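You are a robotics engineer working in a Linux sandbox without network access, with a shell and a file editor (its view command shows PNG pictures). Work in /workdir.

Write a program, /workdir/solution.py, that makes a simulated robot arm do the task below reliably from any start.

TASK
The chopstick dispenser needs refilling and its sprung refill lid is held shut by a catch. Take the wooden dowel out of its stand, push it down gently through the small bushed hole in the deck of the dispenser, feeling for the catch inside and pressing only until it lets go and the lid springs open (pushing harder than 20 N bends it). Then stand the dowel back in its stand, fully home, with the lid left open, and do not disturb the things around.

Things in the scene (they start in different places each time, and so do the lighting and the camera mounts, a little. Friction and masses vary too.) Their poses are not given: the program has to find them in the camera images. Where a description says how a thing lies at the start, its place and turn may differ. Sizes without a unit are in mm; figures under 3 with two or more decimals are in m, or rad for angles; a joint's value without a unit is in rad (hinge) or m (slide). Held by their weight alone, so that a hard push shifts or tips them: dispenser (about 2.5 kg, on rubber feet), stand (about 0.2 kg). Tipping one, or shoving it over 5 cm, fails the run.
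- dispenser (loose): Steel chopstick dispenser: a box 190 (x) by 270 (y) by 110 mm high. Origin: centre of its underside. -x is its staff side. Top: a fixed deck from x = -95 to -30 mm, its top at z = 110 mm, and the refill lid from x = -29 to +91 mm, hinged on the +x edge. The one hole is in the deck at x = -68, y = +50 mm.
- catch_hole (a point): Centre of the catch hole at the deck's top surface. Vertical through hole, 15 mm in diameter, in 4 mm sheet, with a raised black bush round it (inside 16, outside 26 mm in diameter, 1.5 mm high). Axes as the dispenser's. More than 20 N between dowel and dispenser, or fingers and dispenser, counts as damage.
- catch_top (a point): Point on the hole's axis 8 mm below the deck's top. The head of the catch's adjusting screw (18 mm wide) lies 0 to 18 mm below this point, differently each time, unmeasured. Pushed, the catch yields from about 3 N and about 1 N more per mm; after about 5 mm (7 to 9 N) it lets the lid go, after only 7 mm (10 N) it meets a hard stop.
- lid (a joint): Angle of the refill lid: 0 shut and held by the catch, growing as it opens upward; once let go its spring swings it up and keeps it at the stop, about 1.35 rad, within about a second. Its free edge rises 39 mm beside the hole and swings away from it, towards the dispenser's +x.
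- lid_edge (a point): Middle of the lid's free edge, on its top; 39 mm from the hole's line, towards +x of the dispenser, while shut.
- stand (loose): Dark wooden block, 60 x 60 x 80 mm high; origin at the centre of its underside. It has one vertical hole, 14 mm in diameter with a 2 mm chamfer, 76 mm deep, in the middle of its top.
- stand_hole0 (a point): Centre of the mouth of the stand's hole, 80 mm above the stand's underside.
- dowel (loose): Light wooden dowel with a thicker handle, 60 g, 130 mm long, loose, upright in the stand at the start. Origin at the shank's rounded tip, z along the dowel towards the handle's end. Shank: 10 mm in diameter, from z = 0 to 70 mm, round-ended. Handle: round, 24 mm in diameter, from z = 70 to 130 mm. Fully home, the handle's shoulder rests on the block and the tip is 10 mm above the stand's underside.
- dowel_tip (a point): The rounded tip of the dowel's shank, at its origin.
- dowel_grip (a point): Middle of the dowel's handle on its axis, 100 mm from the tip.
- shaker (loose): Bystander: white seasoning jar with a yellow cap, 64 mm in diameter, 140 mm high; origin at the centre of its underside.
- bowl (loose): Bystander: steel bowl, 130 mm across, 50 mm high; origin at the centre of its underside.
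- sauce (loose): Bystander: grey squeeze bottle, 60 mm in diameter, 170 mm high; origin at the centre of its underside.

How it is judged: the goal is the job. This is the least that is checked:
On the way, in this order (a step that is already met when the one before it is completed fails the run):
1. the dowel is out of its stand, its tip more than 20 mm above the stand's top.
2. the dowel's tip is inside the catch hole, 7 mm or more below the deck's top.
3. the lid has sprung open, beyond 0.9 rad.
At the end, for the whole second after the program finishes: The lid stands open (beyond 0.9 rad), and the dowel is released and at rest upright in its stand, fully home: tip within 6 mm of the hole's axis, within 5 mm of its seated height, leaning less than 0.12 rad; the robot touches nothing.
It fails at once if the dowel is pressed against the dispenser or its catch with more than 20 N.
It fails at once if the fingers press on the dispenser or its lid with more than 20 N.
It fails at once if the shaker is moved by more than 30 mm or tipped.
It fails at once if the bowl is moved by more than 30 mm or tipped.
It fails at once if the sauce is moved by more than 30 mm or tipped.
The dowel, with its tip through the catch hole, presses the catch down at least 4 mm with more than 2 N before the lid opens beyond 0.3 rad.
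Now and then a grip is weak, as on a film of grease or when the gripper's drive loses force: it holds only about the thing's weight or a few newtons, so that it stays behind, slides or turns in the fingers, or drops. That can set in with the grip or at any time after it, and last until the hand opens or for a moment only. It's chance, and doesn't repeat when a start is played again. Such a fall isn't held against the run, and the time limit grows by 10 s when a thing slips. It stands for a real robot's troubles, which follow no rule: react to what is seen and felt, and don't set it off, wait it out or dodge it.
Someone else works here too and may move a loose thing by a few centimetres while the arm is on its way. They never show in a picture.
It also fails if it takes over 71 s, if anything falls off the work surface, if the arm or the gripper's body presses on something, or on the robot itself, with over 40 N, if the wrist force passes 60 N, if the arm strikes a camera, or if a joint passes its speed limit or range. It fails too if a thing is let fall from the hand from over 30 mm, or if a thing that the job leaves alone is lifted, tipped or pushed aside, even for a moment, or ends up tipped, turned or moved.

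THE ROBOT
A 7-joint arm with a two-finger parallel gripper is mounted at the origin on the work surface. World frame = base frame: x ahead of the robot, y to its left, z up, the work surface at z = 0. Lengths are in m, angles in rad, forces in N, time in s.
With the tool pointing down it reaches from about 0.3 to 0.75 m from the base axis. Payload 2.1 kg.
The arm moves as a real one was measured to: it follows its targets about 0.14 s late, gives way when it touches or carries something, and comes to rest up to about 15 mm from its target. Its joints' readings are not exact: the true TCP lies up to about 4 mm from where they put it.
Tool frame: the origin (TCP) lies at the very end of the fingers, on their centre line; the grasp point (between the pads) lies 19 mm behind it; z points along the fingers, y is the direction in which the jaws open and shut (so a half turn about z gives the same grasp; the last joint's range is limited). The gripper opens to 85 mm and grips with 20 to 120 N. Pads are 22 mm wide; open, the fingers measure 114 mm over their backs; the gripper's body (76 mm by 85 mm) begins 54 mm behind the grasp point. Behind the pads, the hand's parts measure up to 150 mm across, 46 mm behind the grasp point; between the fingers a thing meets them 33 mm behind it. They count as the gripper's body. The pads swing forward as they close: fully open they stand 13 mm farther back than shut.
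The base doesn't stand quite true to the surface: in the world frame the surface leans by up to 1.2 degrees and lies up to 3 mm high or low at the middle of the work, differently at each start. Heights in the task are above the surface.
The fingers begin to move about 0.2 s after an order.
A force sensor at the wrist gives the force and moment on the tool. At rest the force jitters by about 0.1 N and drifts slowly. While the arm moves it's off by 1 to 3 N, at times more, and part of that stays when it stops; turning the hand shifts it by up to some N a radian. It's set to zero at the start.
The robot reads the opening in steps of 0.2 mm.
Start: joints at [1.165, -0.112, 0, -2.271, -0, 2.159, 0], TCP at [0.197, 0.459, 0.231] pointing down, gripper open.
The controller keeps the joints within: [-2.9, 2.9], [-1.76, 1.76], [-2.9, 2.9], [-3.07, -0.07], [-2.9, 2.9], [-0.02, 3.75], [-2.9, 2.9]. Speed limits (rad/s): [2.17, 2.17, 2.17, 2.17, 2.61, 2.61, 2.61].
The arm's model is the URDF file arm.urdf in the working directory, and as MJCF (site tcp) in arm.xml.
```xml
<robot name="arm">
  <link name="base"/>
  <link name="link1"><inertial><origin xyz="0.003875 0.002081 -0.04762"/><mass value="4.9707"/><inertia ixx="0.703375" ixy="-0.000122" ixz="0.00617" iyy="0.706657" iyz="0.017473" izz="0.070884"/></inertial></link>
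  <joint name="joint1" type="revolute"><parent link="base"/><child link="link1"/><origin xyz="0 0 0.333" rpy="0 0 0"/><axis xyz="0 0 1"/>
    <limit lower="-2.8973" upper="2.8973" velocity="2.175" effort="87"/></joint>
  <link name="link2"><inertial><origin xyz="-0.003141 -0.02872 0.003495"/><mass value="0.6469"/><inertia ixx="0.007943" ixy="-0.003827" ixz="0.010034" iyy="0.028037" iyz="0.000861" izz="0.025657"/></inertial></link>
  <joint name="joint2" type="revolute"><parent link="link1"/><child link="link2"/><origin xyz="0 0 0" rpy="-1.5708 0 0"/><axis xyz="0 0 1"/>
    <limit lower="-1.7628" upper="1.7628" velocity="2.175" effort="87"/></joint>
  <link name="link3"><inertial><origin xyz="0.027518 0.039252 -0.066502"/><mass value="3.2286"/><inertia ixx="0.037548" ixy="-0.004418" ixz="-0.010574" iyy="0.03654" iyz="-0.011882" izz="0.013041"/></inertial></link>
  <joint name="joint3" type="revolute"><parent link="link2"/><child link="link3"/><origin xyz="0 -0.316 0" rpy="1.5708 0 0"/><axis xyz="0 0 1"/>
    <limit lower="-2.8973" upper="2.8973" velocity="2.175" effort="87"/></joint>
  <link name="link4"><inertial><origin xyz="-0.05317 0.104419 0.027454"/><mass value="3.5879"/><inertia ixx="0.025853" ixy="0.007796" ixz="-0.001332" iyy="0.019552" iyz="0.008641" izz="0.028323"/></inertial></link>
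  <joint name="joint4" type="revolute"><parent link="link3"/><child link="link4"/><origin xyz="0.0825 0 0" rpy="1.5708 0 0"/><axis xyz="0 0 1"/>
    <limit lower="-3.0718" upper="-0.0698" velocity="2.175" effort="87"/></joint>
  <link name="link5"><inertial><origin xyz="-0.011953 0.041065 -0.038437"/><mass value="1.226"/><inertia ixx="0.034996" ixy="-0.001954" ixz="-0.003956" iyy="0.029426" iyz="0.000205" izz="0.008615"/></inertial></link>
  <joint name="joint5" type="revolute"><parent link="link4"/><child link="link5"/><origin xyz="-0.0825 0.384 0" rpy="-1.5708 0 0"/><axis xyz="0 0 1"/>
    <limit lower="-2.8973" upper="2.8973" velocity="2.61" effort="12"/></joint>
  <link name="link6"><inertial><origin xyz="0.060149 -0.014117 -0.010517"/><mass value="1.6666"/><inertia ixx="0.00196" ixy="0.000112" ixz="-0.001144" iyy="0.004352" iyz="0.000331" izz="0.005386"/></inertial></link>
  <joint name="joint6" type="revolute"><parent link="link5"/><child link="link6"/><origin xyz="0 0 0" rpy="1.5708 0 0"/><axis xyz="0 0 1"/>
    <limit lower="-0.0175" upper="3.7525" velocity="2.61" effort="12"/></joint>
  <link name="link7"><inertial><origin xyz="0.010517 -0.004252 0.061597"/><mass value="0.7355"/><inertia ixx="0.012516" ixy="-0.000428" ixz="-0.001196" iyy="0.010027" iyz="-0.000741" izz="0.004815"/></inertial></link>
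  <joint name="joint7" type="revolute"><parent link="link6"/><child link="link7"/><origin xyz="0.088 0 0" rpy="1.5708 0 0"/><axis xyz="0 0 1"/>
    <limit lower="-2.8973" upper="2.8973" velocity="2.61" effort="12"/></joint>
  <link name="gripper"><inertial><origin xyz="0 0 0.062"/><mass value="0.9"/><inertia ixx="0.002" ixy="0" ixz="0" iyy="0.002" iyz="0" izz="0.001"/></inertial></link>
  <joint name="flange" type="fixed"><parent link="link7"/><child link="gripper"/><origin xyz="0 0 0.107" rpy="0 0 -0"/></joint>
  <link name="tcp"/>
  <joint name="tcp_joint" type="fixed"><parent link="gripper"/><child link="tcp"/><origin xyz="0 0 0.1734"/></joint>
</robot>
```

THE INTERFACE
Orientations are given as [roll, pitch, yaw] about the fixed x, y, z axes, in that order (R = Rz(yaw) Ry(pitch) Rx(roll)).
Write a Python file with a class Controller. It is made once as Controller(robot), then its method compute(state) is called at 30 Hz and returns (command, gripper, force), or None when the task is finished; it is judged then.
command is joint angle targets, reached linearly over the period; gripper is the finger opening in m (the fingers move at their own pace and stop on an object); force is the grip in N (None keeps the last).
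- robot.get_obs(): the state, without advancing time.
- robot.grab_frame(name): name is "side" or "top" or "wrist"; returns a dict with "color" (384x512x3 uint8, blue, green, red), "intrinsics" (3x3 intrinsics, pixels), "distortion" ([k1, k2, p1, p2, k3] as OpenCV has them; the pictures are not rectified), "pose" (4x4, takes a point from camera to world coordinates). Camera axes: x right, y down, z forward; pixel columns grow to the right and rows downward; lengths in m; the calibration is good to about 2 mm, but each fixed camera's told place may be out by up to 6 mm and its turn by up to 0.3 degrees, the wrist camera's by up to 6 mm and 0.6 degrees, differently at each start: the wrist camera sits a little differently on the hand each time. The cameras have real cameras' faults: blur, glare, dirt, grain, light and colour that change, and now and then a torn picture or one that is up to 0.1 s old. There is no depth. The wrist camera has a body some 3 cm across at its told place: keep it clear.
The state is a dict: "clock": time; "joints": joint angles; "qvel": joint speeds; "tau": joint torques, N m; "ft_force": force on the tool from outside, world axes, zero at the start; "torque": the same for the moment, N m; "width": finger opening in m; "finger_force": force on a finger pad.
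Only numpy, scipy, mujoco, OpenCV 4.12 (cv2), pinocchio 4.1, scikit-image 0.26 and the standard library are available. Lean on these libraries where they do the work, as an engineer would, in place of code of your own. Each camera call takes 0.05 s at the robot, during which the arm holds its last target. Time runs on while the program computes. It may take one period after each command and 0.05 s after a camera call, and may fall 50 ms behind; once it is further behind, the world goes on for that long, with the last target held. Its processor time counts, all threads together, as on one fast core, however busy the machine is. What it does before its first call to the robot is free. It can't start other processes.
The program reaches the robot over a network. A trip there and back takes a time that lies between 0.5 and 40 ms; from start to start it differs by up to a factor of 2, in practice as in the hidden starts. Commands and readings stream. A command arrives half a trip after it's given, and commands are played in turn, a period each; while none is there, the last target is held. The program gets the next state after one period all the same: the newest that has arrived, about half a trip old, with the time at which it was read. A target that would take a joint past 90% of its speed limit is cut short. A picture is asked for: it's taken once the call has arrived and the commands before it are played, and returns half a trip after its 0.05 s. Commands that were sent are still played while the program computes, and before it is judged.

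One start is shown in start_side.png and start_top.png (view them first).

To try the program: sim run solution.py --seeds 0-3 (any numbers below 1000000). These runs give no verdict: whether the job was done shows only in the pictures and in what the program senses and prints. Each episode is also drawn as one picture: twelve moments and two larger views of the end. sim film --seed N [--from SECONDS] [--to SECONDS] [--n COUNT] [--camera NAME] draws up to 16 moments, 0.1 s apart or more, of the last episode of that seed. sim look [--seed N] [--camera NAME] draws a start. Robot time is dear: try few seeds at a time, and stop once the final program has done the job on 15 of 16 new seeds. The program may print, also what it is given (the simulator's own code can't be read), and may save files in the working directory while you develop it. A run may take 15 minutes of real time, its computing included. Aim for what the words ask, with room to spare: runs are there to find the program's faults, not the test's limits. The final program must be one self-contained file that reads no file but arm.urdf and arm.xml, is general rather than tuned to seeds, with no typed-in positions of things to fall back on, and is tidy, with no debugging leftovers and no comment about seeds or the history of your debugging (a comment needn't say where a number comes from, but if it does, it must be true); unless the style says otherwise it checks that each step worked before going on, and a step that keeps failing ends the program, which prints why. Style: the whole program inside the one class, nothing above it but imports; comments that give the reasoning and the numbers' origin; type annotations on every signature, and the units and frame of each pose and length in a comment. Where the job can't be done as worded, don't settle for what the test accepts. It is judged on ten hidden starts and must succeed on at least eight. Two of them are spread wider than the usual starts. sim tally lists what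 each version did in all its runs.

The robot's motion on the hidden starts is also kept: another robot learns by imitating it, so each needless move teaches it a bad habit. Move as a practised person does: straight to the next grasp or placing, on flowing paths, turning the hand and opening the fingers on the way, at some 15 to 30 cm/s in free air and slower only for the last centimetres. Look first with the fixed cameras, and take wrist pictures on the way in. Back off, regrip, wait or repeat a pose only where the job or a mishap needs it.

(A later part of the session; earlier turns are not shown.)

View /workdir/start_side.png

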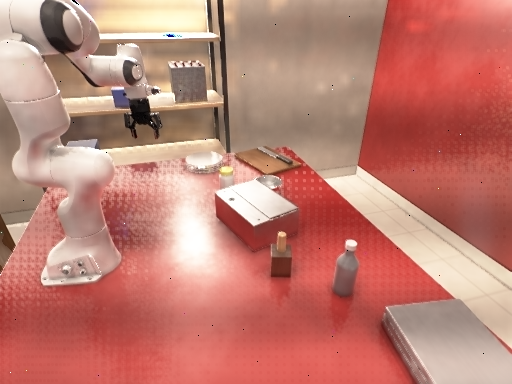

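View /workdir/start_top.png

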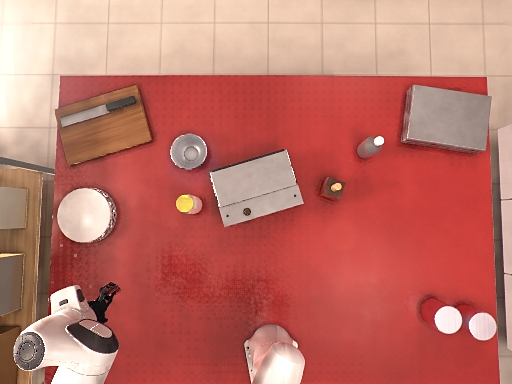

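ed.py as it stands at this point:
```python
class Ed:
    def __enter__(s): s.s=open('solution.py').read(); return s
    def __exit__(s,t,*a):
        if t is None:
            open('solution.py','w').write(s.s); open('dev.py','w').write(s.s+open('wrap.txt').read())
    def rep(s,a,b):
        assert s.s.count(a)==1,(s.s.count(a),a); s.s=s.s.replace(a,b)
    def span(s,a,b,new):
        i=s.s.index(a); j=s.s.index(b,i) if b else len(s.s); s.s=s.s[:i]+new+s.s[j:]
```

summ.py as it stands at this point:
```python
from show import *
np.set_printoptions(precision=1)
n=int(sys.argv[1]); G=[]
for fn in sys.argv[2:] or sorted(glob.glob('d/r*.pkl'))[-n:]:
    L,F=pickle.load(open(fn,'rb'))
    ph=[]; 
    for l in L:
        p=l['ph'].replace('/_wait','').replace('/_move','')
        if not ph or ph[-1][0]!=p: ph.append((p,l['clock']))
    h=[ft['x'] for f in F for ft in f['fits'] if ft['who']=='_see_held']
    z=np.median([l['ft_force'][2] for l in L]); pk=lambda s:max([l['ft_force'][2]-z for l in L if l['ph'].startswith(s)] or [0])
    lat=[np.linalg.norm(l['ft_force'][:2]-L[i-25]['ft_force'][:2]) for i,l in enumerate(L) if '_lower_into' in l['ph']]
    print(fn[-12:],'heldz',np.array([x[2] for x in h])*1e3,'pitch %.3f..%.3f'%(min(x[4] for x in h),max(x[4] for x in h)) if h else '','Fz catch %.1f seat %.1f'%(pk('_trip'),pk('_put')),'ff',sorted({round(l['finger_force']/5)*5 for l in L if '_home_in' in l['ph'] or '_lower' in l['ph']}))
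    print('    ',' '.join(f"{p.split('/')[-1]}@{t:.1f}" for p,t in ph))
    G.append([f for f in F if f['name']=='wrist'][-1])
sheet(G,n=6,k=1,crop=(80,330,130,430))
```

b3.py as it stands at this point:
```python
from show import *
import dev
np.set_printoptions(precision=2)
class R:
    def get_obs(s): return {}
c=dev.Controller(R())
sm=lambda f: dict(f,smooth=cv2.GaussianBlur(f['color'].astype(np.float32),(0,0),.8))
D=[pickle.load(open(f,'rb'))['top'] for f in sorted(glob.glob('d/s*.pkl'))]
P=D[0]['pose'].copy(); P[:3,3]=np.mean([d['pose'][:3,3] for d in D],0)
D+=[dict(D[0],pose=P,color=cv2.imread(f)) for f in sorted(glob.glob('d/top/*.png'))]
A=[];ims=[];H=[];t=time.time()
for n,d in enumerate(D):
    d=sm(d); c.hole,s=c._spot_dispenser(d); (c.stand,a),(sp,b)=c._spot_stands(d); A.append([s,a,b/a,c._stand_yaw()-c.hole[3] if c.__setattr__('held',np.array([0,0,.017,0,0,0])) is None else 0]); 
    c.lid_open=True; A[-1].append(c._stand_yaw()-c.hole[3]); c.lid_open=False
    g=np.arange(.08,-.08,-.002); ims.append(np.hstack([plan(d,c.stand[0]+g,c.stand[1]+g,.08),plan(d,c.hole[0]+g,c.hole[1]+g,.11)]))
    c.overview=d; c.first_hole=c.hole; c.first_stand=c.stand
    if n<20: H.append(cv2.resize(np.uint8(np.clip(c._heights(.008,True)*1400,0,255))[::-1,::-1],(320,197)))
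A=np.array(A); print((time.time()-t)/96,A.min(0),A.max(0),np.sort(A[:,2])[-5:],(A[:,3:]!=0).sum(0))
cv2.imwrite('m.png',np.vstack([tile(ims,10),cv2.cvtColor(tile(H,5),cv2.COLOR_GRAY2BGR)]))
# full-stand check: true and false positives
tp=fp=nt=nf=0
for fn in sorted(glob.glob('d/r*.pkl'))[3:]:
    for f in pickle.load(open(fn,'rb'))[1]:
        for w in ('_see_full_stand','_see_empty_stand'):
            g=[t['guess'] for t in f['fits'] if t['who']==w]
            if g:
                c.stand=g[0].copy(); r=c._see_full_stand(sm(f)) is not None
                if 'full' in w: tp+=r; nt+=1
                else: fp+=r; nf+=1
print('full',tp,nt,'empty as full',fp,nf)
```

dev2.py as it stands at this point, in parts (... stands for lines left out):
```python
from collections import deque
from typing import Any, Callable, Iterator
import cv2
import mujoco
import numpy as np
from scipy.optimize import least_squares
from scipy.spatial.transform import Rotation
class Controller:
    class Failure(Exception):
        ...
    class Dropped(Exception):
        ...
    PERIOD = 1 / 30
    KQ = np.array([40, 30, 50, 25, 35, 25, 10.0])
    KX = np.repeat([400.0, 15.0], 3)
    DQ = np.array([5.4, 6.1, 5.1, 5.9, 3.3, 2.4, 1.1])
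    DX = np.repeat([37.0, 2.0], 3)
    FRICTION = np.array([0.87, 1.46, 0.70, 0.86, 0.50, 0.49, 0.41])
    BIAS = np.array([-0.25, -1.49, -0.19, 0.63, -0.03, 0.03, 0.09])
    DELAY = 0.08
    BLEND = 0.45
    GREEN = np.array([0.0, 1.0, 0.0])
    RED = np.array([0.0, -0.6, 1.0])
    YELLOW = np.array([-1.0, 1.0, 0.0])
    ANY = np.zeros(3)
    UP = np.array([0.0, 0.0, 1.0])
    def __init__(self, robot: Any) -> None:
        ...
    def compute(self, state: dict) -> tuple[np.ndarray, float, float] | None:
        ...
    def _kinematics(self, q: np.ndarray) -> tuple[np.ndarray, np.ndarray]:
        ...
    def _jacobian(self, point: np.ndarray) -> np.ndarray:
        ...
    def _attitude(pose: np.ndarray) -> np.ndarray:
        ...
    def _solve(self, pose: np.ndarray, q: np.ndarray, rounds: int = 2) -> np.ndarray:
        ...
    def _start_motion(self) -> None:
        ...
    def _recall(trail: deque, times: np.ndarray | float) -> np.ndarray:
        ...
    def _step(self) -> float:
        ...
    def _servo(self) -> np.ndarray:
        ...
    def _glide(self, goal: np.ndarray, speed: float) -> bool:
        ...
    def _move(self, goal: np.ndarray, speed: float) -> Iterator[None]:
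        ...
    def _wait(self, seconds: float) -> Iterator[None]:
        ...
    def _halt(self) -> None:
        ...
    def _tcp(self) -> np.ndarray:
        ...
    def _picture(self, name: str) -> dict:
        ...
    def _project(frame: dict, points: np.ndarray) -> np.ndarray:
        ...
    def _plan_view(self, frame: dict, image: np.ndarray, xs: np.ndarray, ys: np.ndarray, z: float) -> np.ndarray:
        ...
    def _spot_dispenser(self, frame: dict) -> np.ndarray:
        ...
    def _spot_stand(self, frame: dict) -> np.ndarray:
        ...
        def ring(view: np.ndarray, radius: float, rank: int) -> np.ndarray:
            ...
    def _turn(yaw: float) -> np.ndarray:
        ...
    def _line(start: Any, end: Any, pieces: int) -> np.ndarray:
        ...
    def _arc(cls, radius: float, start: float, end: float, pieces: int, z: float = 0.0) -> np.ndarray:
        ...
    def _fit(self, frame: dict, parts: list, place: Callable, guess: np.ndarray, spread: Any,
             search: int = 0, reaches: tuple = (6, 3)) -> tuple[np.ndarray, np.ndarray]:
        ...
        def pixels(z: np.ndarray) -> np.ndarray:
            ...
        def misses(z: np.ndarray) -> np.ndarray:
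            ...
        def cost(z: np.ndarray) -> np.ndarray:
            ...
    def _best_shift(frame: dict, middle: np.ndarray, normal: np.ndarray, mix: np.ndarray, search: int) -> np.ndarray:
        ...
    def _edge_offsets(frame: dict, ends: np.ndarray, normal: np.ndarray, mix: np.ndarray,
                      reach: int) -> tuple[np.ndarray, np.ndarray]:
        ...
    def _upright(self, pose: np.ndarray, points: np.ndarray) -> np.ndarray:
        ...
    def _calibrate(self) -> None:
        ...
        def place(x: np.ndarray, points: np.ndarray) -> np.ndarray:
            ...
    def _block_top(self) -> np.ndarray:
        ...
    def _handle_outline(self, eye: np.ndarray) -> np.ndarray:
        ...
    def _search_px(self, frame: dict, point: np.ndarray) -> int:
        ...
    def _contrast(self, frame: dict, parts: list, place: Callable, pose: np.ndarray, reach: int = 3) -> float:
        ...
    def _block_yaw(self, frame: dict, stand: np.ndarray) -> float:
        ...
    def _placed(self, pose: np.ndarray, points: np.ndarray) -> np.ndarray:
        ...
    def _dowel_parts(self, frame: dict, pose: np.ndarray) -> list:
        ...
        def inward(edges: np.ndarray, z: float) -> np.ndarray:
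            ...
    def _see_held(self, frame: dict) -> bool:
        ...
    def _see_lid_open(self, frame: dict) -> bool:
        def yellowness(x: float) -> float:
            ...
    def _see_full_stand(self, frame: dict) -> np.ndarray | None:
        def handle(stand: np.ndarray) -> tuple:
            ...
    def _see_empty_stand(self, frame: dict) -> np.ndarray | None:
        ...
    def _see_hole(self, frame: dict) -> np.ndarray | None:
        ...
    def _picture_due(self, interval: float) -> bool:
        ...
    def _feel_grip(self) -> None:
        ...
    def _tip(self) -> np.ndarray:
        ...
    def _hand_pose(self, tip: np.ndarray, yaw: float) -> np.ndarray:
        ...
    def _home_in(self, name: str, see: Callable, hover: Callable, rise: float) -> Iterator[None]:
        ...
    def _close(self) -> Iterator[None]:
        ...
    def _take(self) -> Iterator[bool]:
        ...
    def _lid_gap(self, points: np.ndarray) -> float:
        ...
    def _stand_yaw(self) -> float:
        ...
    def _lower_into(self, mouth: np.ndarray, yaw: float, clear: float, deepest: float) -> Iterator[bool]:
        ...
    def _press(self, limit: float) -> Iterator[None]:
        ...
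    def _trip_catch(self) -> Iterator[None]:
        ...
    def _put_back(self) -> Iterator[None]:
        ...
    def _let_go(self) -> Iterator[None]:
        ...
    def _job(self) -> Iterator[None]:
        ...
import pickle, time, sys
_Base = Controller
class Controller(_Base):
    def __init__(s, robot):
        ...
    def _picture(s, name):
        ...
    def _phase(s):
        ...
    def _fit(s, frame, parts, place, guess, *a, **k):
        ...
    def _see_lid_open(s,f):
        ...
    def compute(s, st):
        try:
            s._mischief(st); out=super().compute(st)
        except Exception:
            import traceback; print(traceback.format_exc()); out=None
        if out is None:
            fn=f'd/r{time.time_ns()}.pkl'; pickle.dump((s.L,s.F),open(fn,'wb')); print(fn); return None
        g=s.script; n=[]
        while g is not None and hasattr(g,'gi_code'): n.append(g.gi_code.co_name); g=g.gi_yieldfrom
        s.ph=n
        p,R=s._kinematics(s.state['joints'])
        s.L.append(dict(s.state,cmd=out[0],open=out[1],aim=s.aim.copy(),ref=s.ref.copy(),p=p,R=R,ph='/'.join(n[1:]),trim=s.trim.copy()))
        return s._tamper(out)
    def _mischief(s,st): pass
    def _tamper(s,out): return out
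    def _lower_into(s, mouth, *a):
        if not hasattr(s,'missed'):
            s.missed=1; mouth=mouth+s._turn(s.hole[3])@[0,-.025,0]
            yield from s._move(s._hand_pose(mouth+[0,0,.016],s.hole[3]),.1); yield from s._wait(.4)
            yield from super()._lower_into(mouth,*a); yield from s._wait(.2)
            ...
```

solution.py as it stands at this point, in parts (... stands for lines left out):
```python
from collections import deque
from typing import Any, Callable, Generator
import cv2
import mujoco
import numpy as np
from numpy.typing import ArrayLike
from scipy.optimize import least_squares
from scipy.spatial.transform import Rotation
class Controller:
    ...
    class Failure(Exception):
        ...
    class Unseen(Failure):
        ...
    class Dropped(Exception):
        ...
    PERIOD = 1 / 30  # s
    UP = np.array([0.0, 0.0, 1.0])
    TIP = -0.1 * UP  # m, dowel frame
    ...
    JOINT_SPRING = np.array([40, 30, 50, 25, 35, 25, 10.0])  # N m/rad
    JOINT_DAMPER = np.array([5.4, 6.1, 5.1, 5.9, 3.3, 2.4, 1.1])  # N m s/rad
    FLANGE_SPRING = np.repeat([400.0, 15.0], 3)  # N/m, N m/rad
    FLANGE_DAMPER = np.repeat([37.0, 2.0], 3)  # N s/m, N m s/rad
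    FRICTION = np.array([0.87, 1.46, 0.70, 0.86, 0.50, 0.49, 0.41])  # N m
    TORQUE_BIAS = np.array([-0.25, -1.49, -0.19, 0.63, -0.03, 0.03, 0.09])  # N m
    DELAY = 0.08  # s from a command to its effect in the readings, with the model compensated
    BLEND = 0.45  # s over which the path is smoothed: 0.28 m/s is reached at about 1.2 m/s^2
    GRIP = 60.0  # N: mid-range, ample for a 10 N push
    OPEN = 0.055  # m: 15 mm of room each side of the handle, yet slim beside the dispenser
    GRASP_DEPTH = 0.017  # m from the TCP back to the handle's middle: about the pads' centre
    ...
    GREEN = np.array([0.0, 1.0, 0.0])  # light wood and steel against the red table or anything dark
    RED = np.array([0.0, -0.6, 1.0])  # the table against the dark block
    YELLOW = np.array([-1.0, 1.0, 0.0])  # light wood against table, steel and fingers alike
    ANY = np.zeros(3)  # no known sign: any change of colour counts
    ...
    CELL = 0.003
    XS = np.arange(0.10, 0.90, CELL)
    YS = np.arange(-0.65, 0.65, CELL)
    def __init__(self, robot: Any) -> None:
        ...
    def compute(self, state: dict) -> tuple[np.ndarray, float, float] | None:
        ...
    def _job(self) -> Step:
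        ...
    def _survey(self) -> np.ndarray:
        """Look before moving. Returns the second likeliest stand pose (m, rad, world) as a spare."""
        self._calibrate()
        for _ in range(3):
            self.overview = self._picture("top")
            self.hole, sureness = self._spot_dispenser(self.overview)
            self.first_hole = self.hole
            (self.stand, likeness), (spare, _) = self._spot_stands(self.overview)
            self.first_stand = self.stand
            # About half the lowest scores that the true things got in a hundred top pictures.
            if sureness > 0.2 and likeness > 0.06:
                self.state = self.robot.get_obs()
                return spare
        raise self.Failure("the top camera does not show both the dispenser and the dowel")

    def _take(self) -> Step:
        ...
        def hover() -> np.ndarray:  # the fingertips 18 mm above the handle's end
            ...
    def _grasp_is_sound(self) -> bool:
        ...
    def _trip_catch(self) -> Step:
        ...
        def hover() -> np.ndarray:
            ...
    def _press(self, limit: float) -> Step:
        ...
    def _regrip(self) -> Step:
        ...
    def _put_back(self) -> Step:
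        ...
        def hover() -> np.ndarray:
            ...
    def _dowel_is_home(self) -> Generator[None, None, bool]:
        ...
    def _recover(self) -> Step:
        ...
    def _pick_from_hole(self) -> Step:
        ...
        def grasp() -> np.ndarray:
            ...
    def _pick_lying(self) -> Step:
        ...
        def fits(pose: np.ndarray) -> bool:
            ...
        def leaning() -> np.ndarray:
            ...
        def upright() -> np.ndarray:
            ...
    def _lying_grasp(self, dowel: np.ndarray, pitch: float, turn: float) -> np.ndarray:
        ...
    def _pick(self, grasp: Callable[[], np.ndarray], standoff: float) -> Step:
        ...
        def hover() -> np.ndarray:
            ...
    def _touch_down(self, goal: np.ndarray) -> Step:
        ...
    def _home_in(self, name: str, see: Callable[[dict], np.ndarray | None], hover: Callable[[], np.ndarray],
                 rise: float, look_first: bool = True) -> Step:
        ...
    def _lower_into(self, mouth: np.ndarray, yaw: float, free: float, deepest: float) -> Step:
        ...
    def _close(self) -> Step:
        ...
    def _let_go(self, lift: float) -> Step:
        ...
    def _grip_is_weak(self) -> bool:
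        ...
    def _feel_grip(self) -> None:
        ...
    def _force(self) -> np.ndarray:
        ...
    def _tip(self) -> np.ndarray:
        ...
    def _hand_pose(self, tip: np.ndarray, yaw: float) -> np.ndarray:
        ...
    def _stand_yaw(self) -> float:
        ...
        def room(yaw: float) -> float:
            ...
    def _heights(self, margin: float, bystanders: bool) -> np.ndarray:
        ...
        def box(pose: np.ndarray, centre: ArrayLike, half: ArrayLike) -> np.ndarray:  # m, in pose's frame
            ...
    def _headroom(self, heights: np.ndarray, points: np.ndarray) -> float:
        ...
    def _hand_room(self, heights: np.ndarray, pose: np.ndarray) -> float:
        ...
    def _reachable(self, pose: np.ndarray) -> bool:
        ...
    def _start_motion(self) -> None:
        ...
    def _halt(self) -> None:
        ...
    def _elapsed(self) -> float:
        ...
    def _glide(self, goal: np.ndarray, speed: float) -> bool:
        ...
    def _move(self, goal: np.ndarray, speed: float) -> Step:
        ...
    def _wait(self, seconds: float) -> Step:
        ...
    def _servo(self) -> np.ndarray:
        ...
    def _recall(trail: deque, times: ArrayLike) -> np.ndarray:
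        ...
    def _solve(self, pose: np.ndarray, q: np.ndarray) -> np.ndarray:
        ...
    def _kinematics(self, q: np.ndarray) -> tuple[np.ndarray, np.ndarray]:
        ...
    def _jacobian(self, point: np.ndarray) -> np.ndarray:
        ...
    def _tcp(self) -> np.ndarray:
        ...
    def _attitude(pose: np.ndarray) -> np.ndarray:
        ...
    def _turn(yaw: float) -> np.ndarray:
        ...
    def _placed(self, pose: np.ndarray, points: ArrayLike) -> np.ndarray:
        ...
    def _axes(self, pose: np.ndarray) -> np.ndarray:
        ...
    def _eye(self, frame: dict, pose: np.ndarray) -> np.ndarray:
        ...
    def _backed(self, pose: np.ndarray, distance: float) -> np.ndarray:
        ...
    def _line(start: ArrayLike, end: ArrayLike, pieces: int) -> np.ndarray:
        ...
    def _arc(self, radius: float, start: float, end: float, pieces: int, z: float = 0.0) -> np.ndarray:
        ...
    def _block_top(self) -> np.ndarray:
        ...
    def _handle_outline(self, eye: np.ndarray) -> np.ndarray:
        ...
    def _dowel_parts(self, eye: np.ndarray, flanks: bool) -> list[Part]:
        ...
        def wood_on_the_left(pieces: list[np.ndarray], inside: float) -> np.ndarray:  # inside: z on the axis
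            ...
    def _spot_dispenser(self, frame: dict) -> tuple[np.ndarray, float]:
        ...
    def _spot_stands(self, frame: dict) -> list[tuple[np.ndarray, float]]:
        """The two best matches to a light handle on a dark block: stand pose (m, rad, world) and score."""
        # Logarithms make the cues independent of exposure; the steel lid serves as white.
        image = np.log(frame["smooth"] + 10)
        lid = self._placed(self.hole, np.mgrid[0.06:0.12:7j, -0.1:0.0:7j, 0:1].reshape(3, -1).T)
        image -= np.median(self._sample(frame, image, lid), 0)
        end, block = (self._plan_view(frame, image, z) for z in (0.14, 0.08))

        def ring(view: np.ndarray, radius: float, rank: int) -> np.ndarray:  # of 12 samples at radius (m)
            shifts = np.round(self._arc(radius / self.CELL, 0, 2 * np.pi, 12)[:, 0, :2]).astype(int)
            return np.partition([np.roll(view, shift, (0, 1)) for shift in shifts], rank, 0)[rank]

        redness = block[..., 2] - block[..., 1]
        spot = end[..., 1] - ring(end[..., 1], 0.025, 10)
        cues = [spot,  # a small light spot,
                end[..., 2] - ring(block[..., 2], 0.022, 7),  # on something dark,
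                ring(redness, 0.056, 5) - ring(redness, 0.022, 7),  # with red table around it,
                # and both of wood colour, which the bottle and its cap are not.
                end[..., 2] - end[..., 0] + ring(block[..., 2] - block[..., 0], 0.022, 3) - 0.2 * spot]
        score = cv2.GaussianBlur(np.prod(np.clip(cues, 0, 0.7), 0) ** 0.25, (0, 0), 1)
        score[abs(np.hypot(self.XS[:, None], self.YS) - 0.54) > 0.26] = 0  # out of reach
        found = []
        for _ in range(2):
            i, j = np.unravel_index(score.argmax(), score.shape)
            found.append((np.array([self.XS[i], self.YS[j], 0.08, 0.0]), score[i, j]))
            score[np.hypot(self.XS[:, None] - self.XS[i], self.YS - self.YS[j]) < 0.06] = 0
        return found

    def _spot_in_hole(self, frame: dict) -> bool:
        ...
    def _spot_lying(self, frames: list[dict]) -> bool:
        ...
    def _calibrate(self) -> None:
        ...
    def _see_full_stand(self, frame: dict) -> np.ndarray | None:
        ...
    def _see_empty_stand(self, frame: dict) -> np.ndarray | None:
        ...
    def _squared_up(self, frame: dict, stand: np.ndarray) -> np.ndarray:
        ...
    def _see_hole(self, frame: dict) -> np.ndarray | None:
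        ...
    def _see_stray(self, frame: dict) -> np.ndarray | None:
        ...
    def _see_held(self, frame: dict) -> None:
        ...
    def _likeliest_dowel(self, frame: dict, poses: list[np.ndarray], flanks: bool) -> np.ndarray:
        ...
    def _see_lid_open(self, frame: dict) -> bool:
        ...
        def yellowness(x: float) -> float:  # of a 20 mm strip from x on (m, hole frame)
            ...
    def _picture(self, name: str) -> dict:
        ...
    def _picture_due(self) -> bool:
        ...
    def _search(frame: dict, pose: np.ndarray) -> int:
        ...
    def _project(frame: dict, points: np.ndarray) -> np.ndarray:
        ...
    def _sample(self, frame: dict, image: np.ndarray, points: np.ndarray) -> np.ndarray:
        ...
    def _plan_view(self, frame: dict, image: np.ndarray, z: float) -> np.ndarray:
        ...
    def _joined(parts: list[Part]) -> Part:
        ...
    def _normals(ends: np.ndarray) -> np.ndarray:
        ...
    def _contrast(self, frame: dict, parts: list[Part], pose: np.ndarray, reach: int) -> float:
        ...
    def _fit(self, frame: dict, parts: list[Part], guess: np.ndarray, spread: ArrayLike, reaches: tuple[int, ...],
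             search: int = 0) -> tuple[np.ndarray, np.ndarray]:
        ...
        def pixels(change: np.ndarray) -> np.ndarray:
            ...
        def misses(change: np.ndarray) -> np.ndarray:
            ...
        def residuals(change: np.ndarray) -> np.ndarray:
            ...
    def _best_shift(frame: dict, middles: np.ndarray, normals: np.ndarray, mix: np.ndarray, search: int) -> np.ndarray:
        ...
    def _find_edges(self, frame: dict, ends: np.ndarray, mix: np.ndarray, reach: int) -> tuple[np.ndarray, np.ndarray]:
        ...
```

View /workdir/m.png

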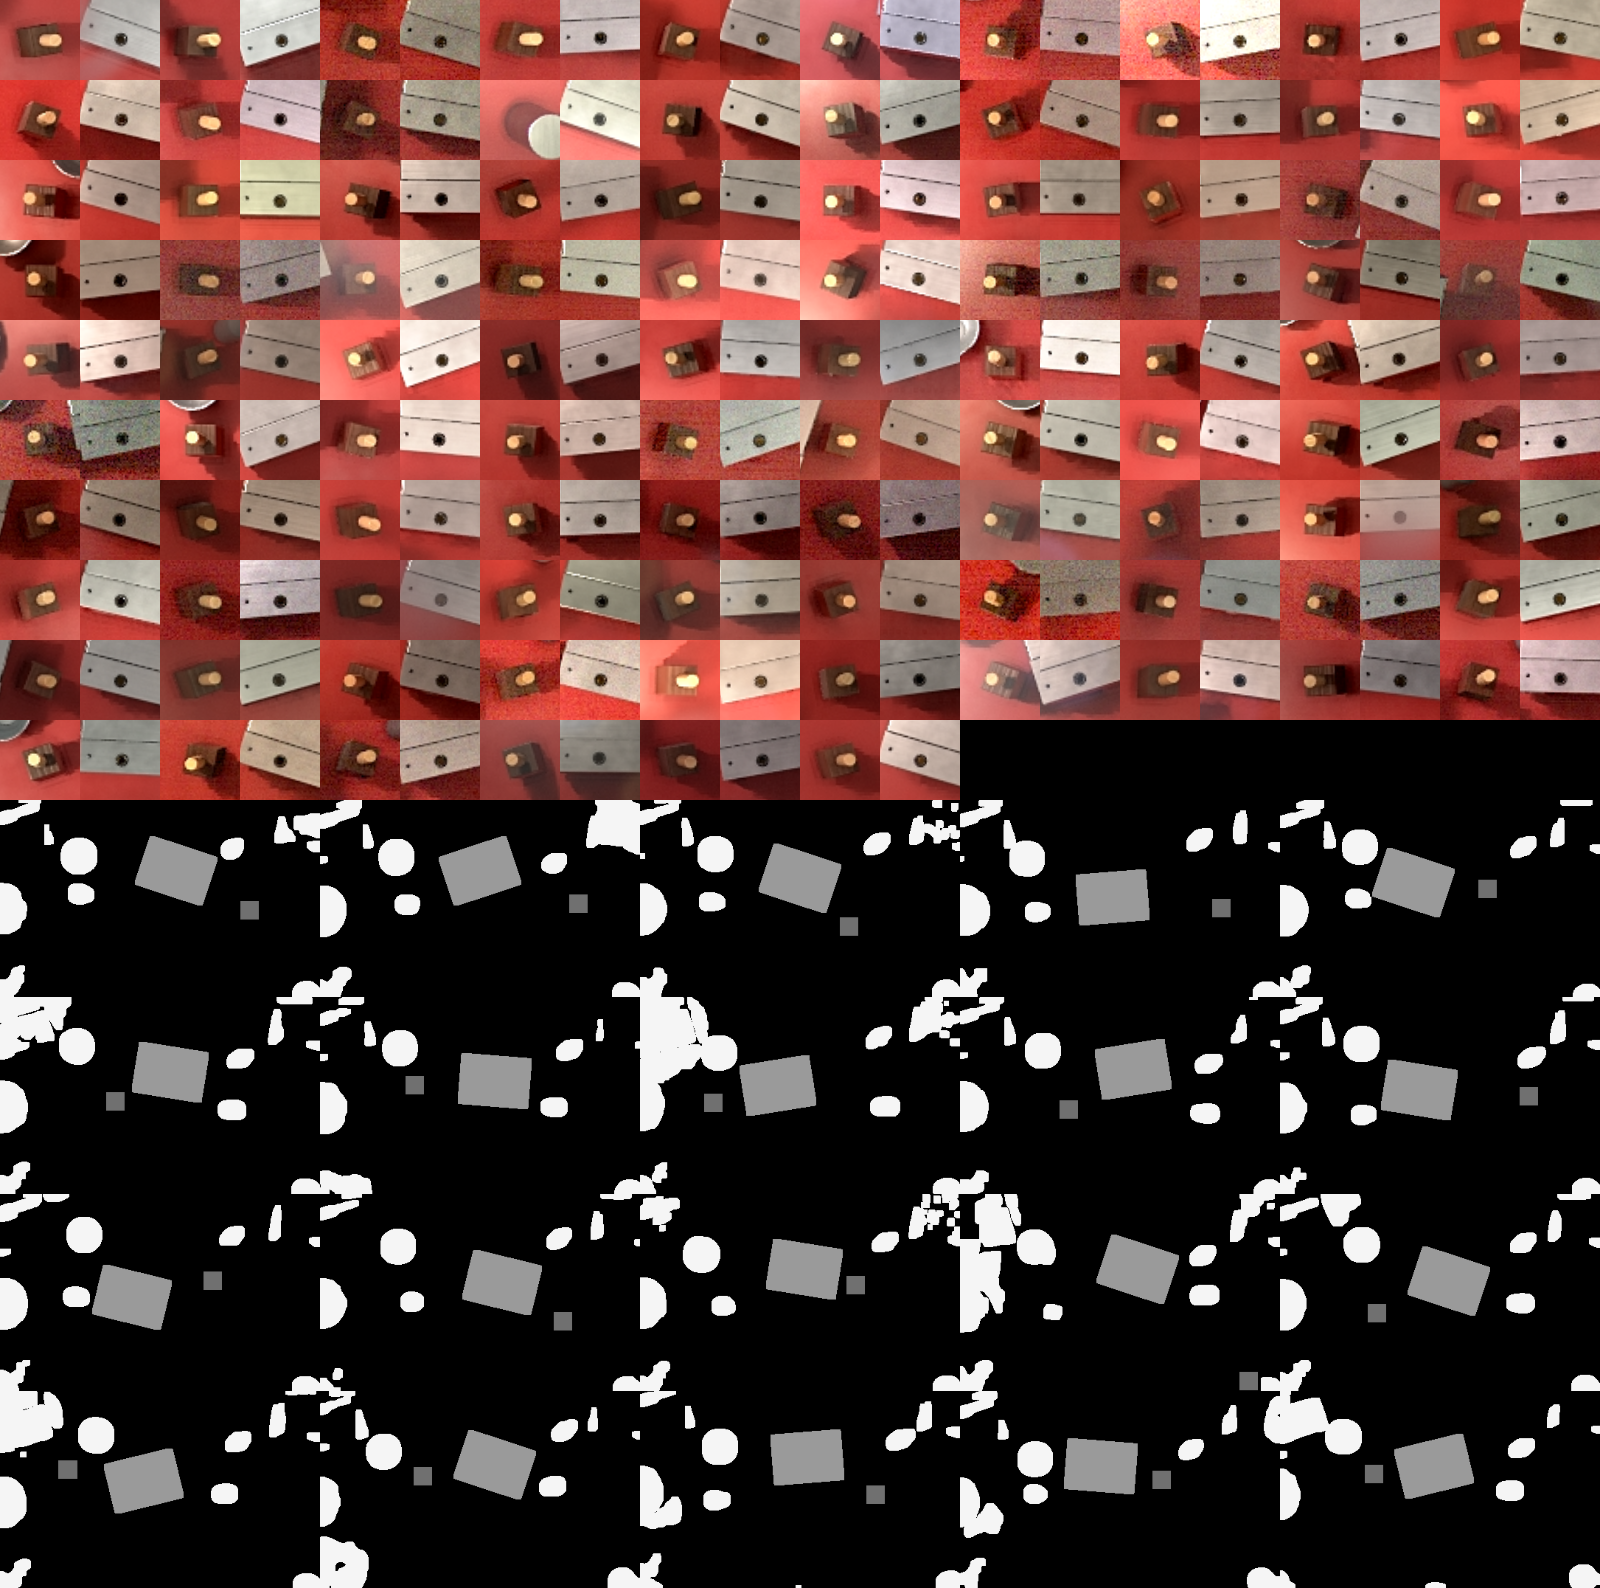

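```bash
cd /workdir; python - <<'E'
from ed import *
with Ed() as e:
    e.rep('''        # Logarithms make the cues independent of exposure; the steel lid serves as white.
        image = np.log(frame["smooth"] + 10)
''','''        # Glare lays a white veil on things, which shows in the darkest channel nearby and is mostly
        # taken off. Logarithms make the cues independent of exposure; the steel lid serves as white.
        veil = cv2.blur(cv2.erode(frame["smooth"].min(2), np.ones((41, 41))), (21, 21))
        image = np.log(np.clip(frame["smooth"] - 0.8 * veil[..., None], 0, None) + 15)
''')
    e.rep("sureness > 0.2 and likeness > 0.06","sureness > 0.35 and likeness > 0.1")
E
sed -i 's/np.sort(A\[:,2\])\[-5:\]/np.sort(A[:,2])[-5:],np.sort(A[:,1])[:5]/; s/np.vstack(\[tile(ims,10),.*$/tile(ims,10))/' b3.py; python b3.py
```

View /workdir/m.png

```text
0.1226193184653918 [0.69 0.25 0.22 0.   0.  ] [1.57 0.7  0.65 0.   1.5 ] [0.56 0.58 0.58 0.6  0.65] [0.25 0.43 0.44 0.45 0.46] [0 3]
full 41 47 empty as full 2 35
```

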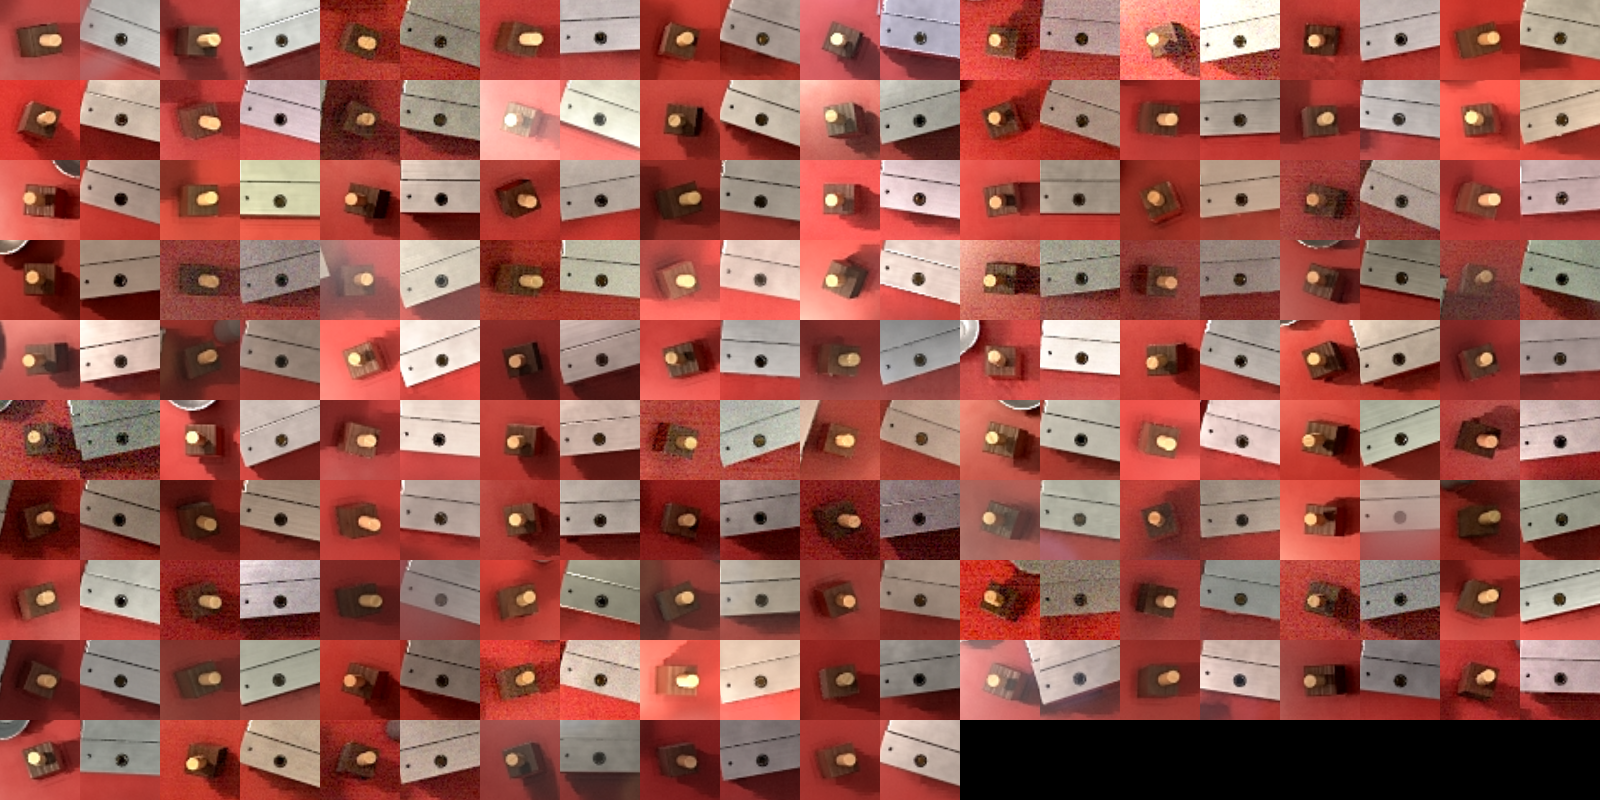

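```bash
cd /workdir; echo "print([(n if n<16 else n+84,a[4]) for n,a in enumerate(A) if a[4]])" >> b3.py; python b3.py | tail -1; for s in 1 13; do sim run dev.py --seeds $s | grep -v '^1 run'; done; python summ.py 2
```

```text
[(123, np.float64(1.5)), (125, np.float64(0.8)), (139, np.float64(0.4))]
seed 1: ran (24.96 s, 0.13 s of it while the program computed)
  peaks (forces smoothed over 0.04 s; joint_speed as a share of its limit): {'wrist_N': 7.11, 'joint_speed': 0.39}
  printed:
    lid 17.38 True
    Done: the lid is open and the dowel is back in its stand.
    d/r1799215649004059462.pkl
seed 1 drawn, picture: /workdir/pics/film_32_1.png
seed 13: ran (16.51 s, 0.12 s of it while the program computed)
  peaks (forces smoothed over 0.04 s; joint_speed as a share of its limit): {'wrist_N': 7.46, 'joint_speed': 0.34}; upsets: ['dispenser was moved 32 mm at 2.6 s']
  printed:
    lid 9.71 True
    Done: the lid is open and the dowel is back in its stand.
    d/r1799215670031887109.pkl
seed 13 drawn, picture: /workdir/pics/film_33_13.png
04059462.pkl heldz [13.8 13.8 13.7 12.7 11.8 12.4 12.2 12.5 12.6 12.6] pitch 0.016..0.027 Fz catch 7.4 seat 5.4 ff [0, 15, 60]
     _home_in@0.2 _take@4.3 _close@5.0 _take@5.5 _home_in@6.3 _lower_into@6.8 _let_go@9.7 _home_in@10.5 _take@10.8 _close@11.4 _take@11.9 _home_in@12.7 _lower_into@14.9 _press@16.4 _trip_catch@17.1 _home_in@17.6 _lower_into@20.0 _let_go@22.4 _dowel_is_home@23.1
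31887109.pkl heldz [15.2 15.2 15.2 15.1 15.  15.1 15.1] pitch 0.019..0.028 Fz catch 7.9 seat 3.8 ff [0, 60]
     _home_in@0.2 _take@3.7 _close@4.4 _take@4.9 _home_in@5.7 _lower_into@7.4 _press@8.7 _trip_catch@9.5 _home_in@9.9 _lower_into@11.6 _let_go@14.0 _dowel_is_home@14.7
```

```bash
cd /workdir; sim run dev.py --seeds 123 | grep -v '^1 run'
cat > mk.py <<'E'
import sys
M={
'stand':'''
    def _tamper(s,out):
        if not hasattr(s,'t0') and s.ph[-2:]==['_take','_move'] and s.holding: s.t0=s.now
        if hasattr(s,'t0') and s.now<s.t0+.45: return out[0],.03,out[2]
        return out
''',
'hole':'''
    def _tamper(s,out):
        if not hasattr(s,'t0') and '_press' in s.ph: s.t0=s.now
        if hasattr(s,'t0') and s.now<s.t0+.1: return out[0],.027,out[2]
        return out
    def _press(s,limit):
        if hasattr(s,'t0'): yield from super()._press(limit); return
        yield from s._wait(.3); 
        s.holding=False; s.opening=.027; yield from s._wait(.3)
        yield from s._move(s.aim+[0,0,.07,0,0,0],.15); yield from s._wait(.3); s.opening=0; s.holding=True; yield from s._wait(.5); s._feel_grip()
''',
'regrip':'''
    def _mischief(s,st):
        if hasattr(s,'ph') and s.ph[-1]=='_press' and not hasattr(s,'t0'): s.t0=1; st['finger_force']=15.; print('forced regrip',s.now)
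''',
'drop':'''
    def _tamper(s,out):
        if not hasattr(s,'t0') and s.ph[-2:]==[%r,'_home_in']: s.t0=s.now+%s
        if hasattr(s,'t0') and s.t0<s.now<s.t0+.3: return out[0],.028,out[2]
        return out
'''}
m=M[sys.argv[1]]
if sys.argv[1]=='drop': m=m%(sys.argv[2],sys.argv[3])
open('dev2.py','w').write(open('solution.py').read()+open('wrap.txt').read()+m)
E
python mk.py stand; sim run dev2.py --seeds 14| grep -v '^1 run';python mk.py regrip; sim run dev2.py --seeds 15| grep -v '^1 run';python mk.py hole; sim run dev2.py --seeds 16| grep -v '^1 run'; python summ.py 4
```

```text
seed 123: ran (21.64 s, 0.52 s of it while the program computed)
  peaks (forces smoothed over 0.04 s; joint_speed as a share of its limit): {'wrist_N': 6.87, 'joint_speed': 0.62}; upsets: ['dispenser was moved 18 mm at 1.8 s']
  printed:
    lid 10.47 True
    Giving up: the dowel fell where the hand cannot get at it.
    d/r1799215711143610868.pkl
seed 123 drawn, picture: /workdir/pics/film_34_123.png
seed 14: ran (14.58 s, 0.14 s of it while the program computed)
  peaks (forces smoothed over 0.04 s; joint_speed as a share of its limit): {'wrist_N': 2.26, 'joint_speed': 0.38}
  printed:
    Giving up: the wrist camera cannot make out the dowel in its stand.
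    d/r1799215732614988149.pkl
seed 14 drawn, picture: /workdir/pics/film_35_14.png
seed 15: ran (15.96 s, 0.13 s of it while the program computed)
  peaks (forces smoothed over 0.04 s; joint_speed as a share of its limit): {'wrist_N': 6.83, 'joint_speed': 0.31}
  printed:
    forced regrip 7.2500333333333336
    lid 9.12 True
    Done: the lid is open and the dowel is back in its stand.
    d/r1799215752882547121.pkl
seed 15 drawn, picture: /workdir/pics/film_36_15.png
seed 16: ran (53.32 s, 0.53 s of it while the program computed)
  peaks (forces smoothed over 0.04 s; joint_speed as a share of its limit): {'wrist_N': 16.67, 'joint_speed': 0.9}; upsets: ['dispenser was moved 20 mm at 8.2 s']
  printed:
    The dowel slipped out of the fingers at 11.3 s.
    lid 45.88 True
    Done: the lid is open and the dowel is back in its stand.
    d/r1799215813687108356.pkl
seed 16 drawn, picture: /workdir/pics/film_37_16.png
43610868.pkl heldz [15.8 15.9 16.  16.  14.3 15.8 15.8 15.9 15.2] pitch 0.021..0.057 Fz catch 7.6 seat 6.3 ff [0, 60]
     _home_in@0.2 _take@3.9 _close@4.5 _take@5.0 _home_in@5.8 _lower_into@7.6 _press@9.5 _trip_catch@10.2 _home_in@10.8 _lower_into@13.6 _let_go@15.9 _dowel_is_home@16.6 _recover@17.5 _dowel_is_home@17.5 _recover@18.4
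14988149.pkl heldz []  Fz catch 0.0 seat 0.0 ff [0]
     _home_in@0.3
82547121.pkl heldz [14.6 14.  14.5 13.9 14.3 14.4 14.4] pitch -0.005..0.004 Fz catch 7.5 seat 5.7 ff [0, 60]
     _home_in@0.2 _take@2.4 _close@3.0 _take@3.5 _home_in@4.3 _lower_into@5.8 _press@7.2 _regrip@7.3 _close@7.7 _press@8.1 _trip_catch@8.9 _home_in@9.3 _lower_into@11.1 _let_go@13.4 _dowel_is_home@14.1
87108356.pkl heldz [16.6 16.4 16.5 16.3  0.7  0.8  1.   2.8 14.2 14.3 14.3 14.3 14.4 14.5 14.2] pitch 0.008..0.772 Fz catch 7.2 seat 4.2 ff [0, 10, 15, 50, 60, 65]
     _home_in@0.2 _take@4.2 _close@4.9 _take@5.4 _home_in@6.2 _lower_into@8.4 _press@9.5 _recover@11.4 _home_in@12.8 _pick@14.7 _touch_down@15.1 _close@16.7 _pick_lying@17.2 _touch_down@21.0 _let_go@23.0 _home_in@24.0 _pick@28.7 _touch_down@29.1 _close@30.7 _pick_lying@31.1 _home_in@31.8 _lower_into@34.8 _let_go@37.3 _home_in@38.1 _take@39.1 _close@39.8 _take@40.2 _home_in@41.1 _lower_into@43.1 _press@44.9 _trip_catch@45.6 _home_in@46.1 _lower_into@48.4 _let_go@50.7 _dowel_is_home@51.4
```

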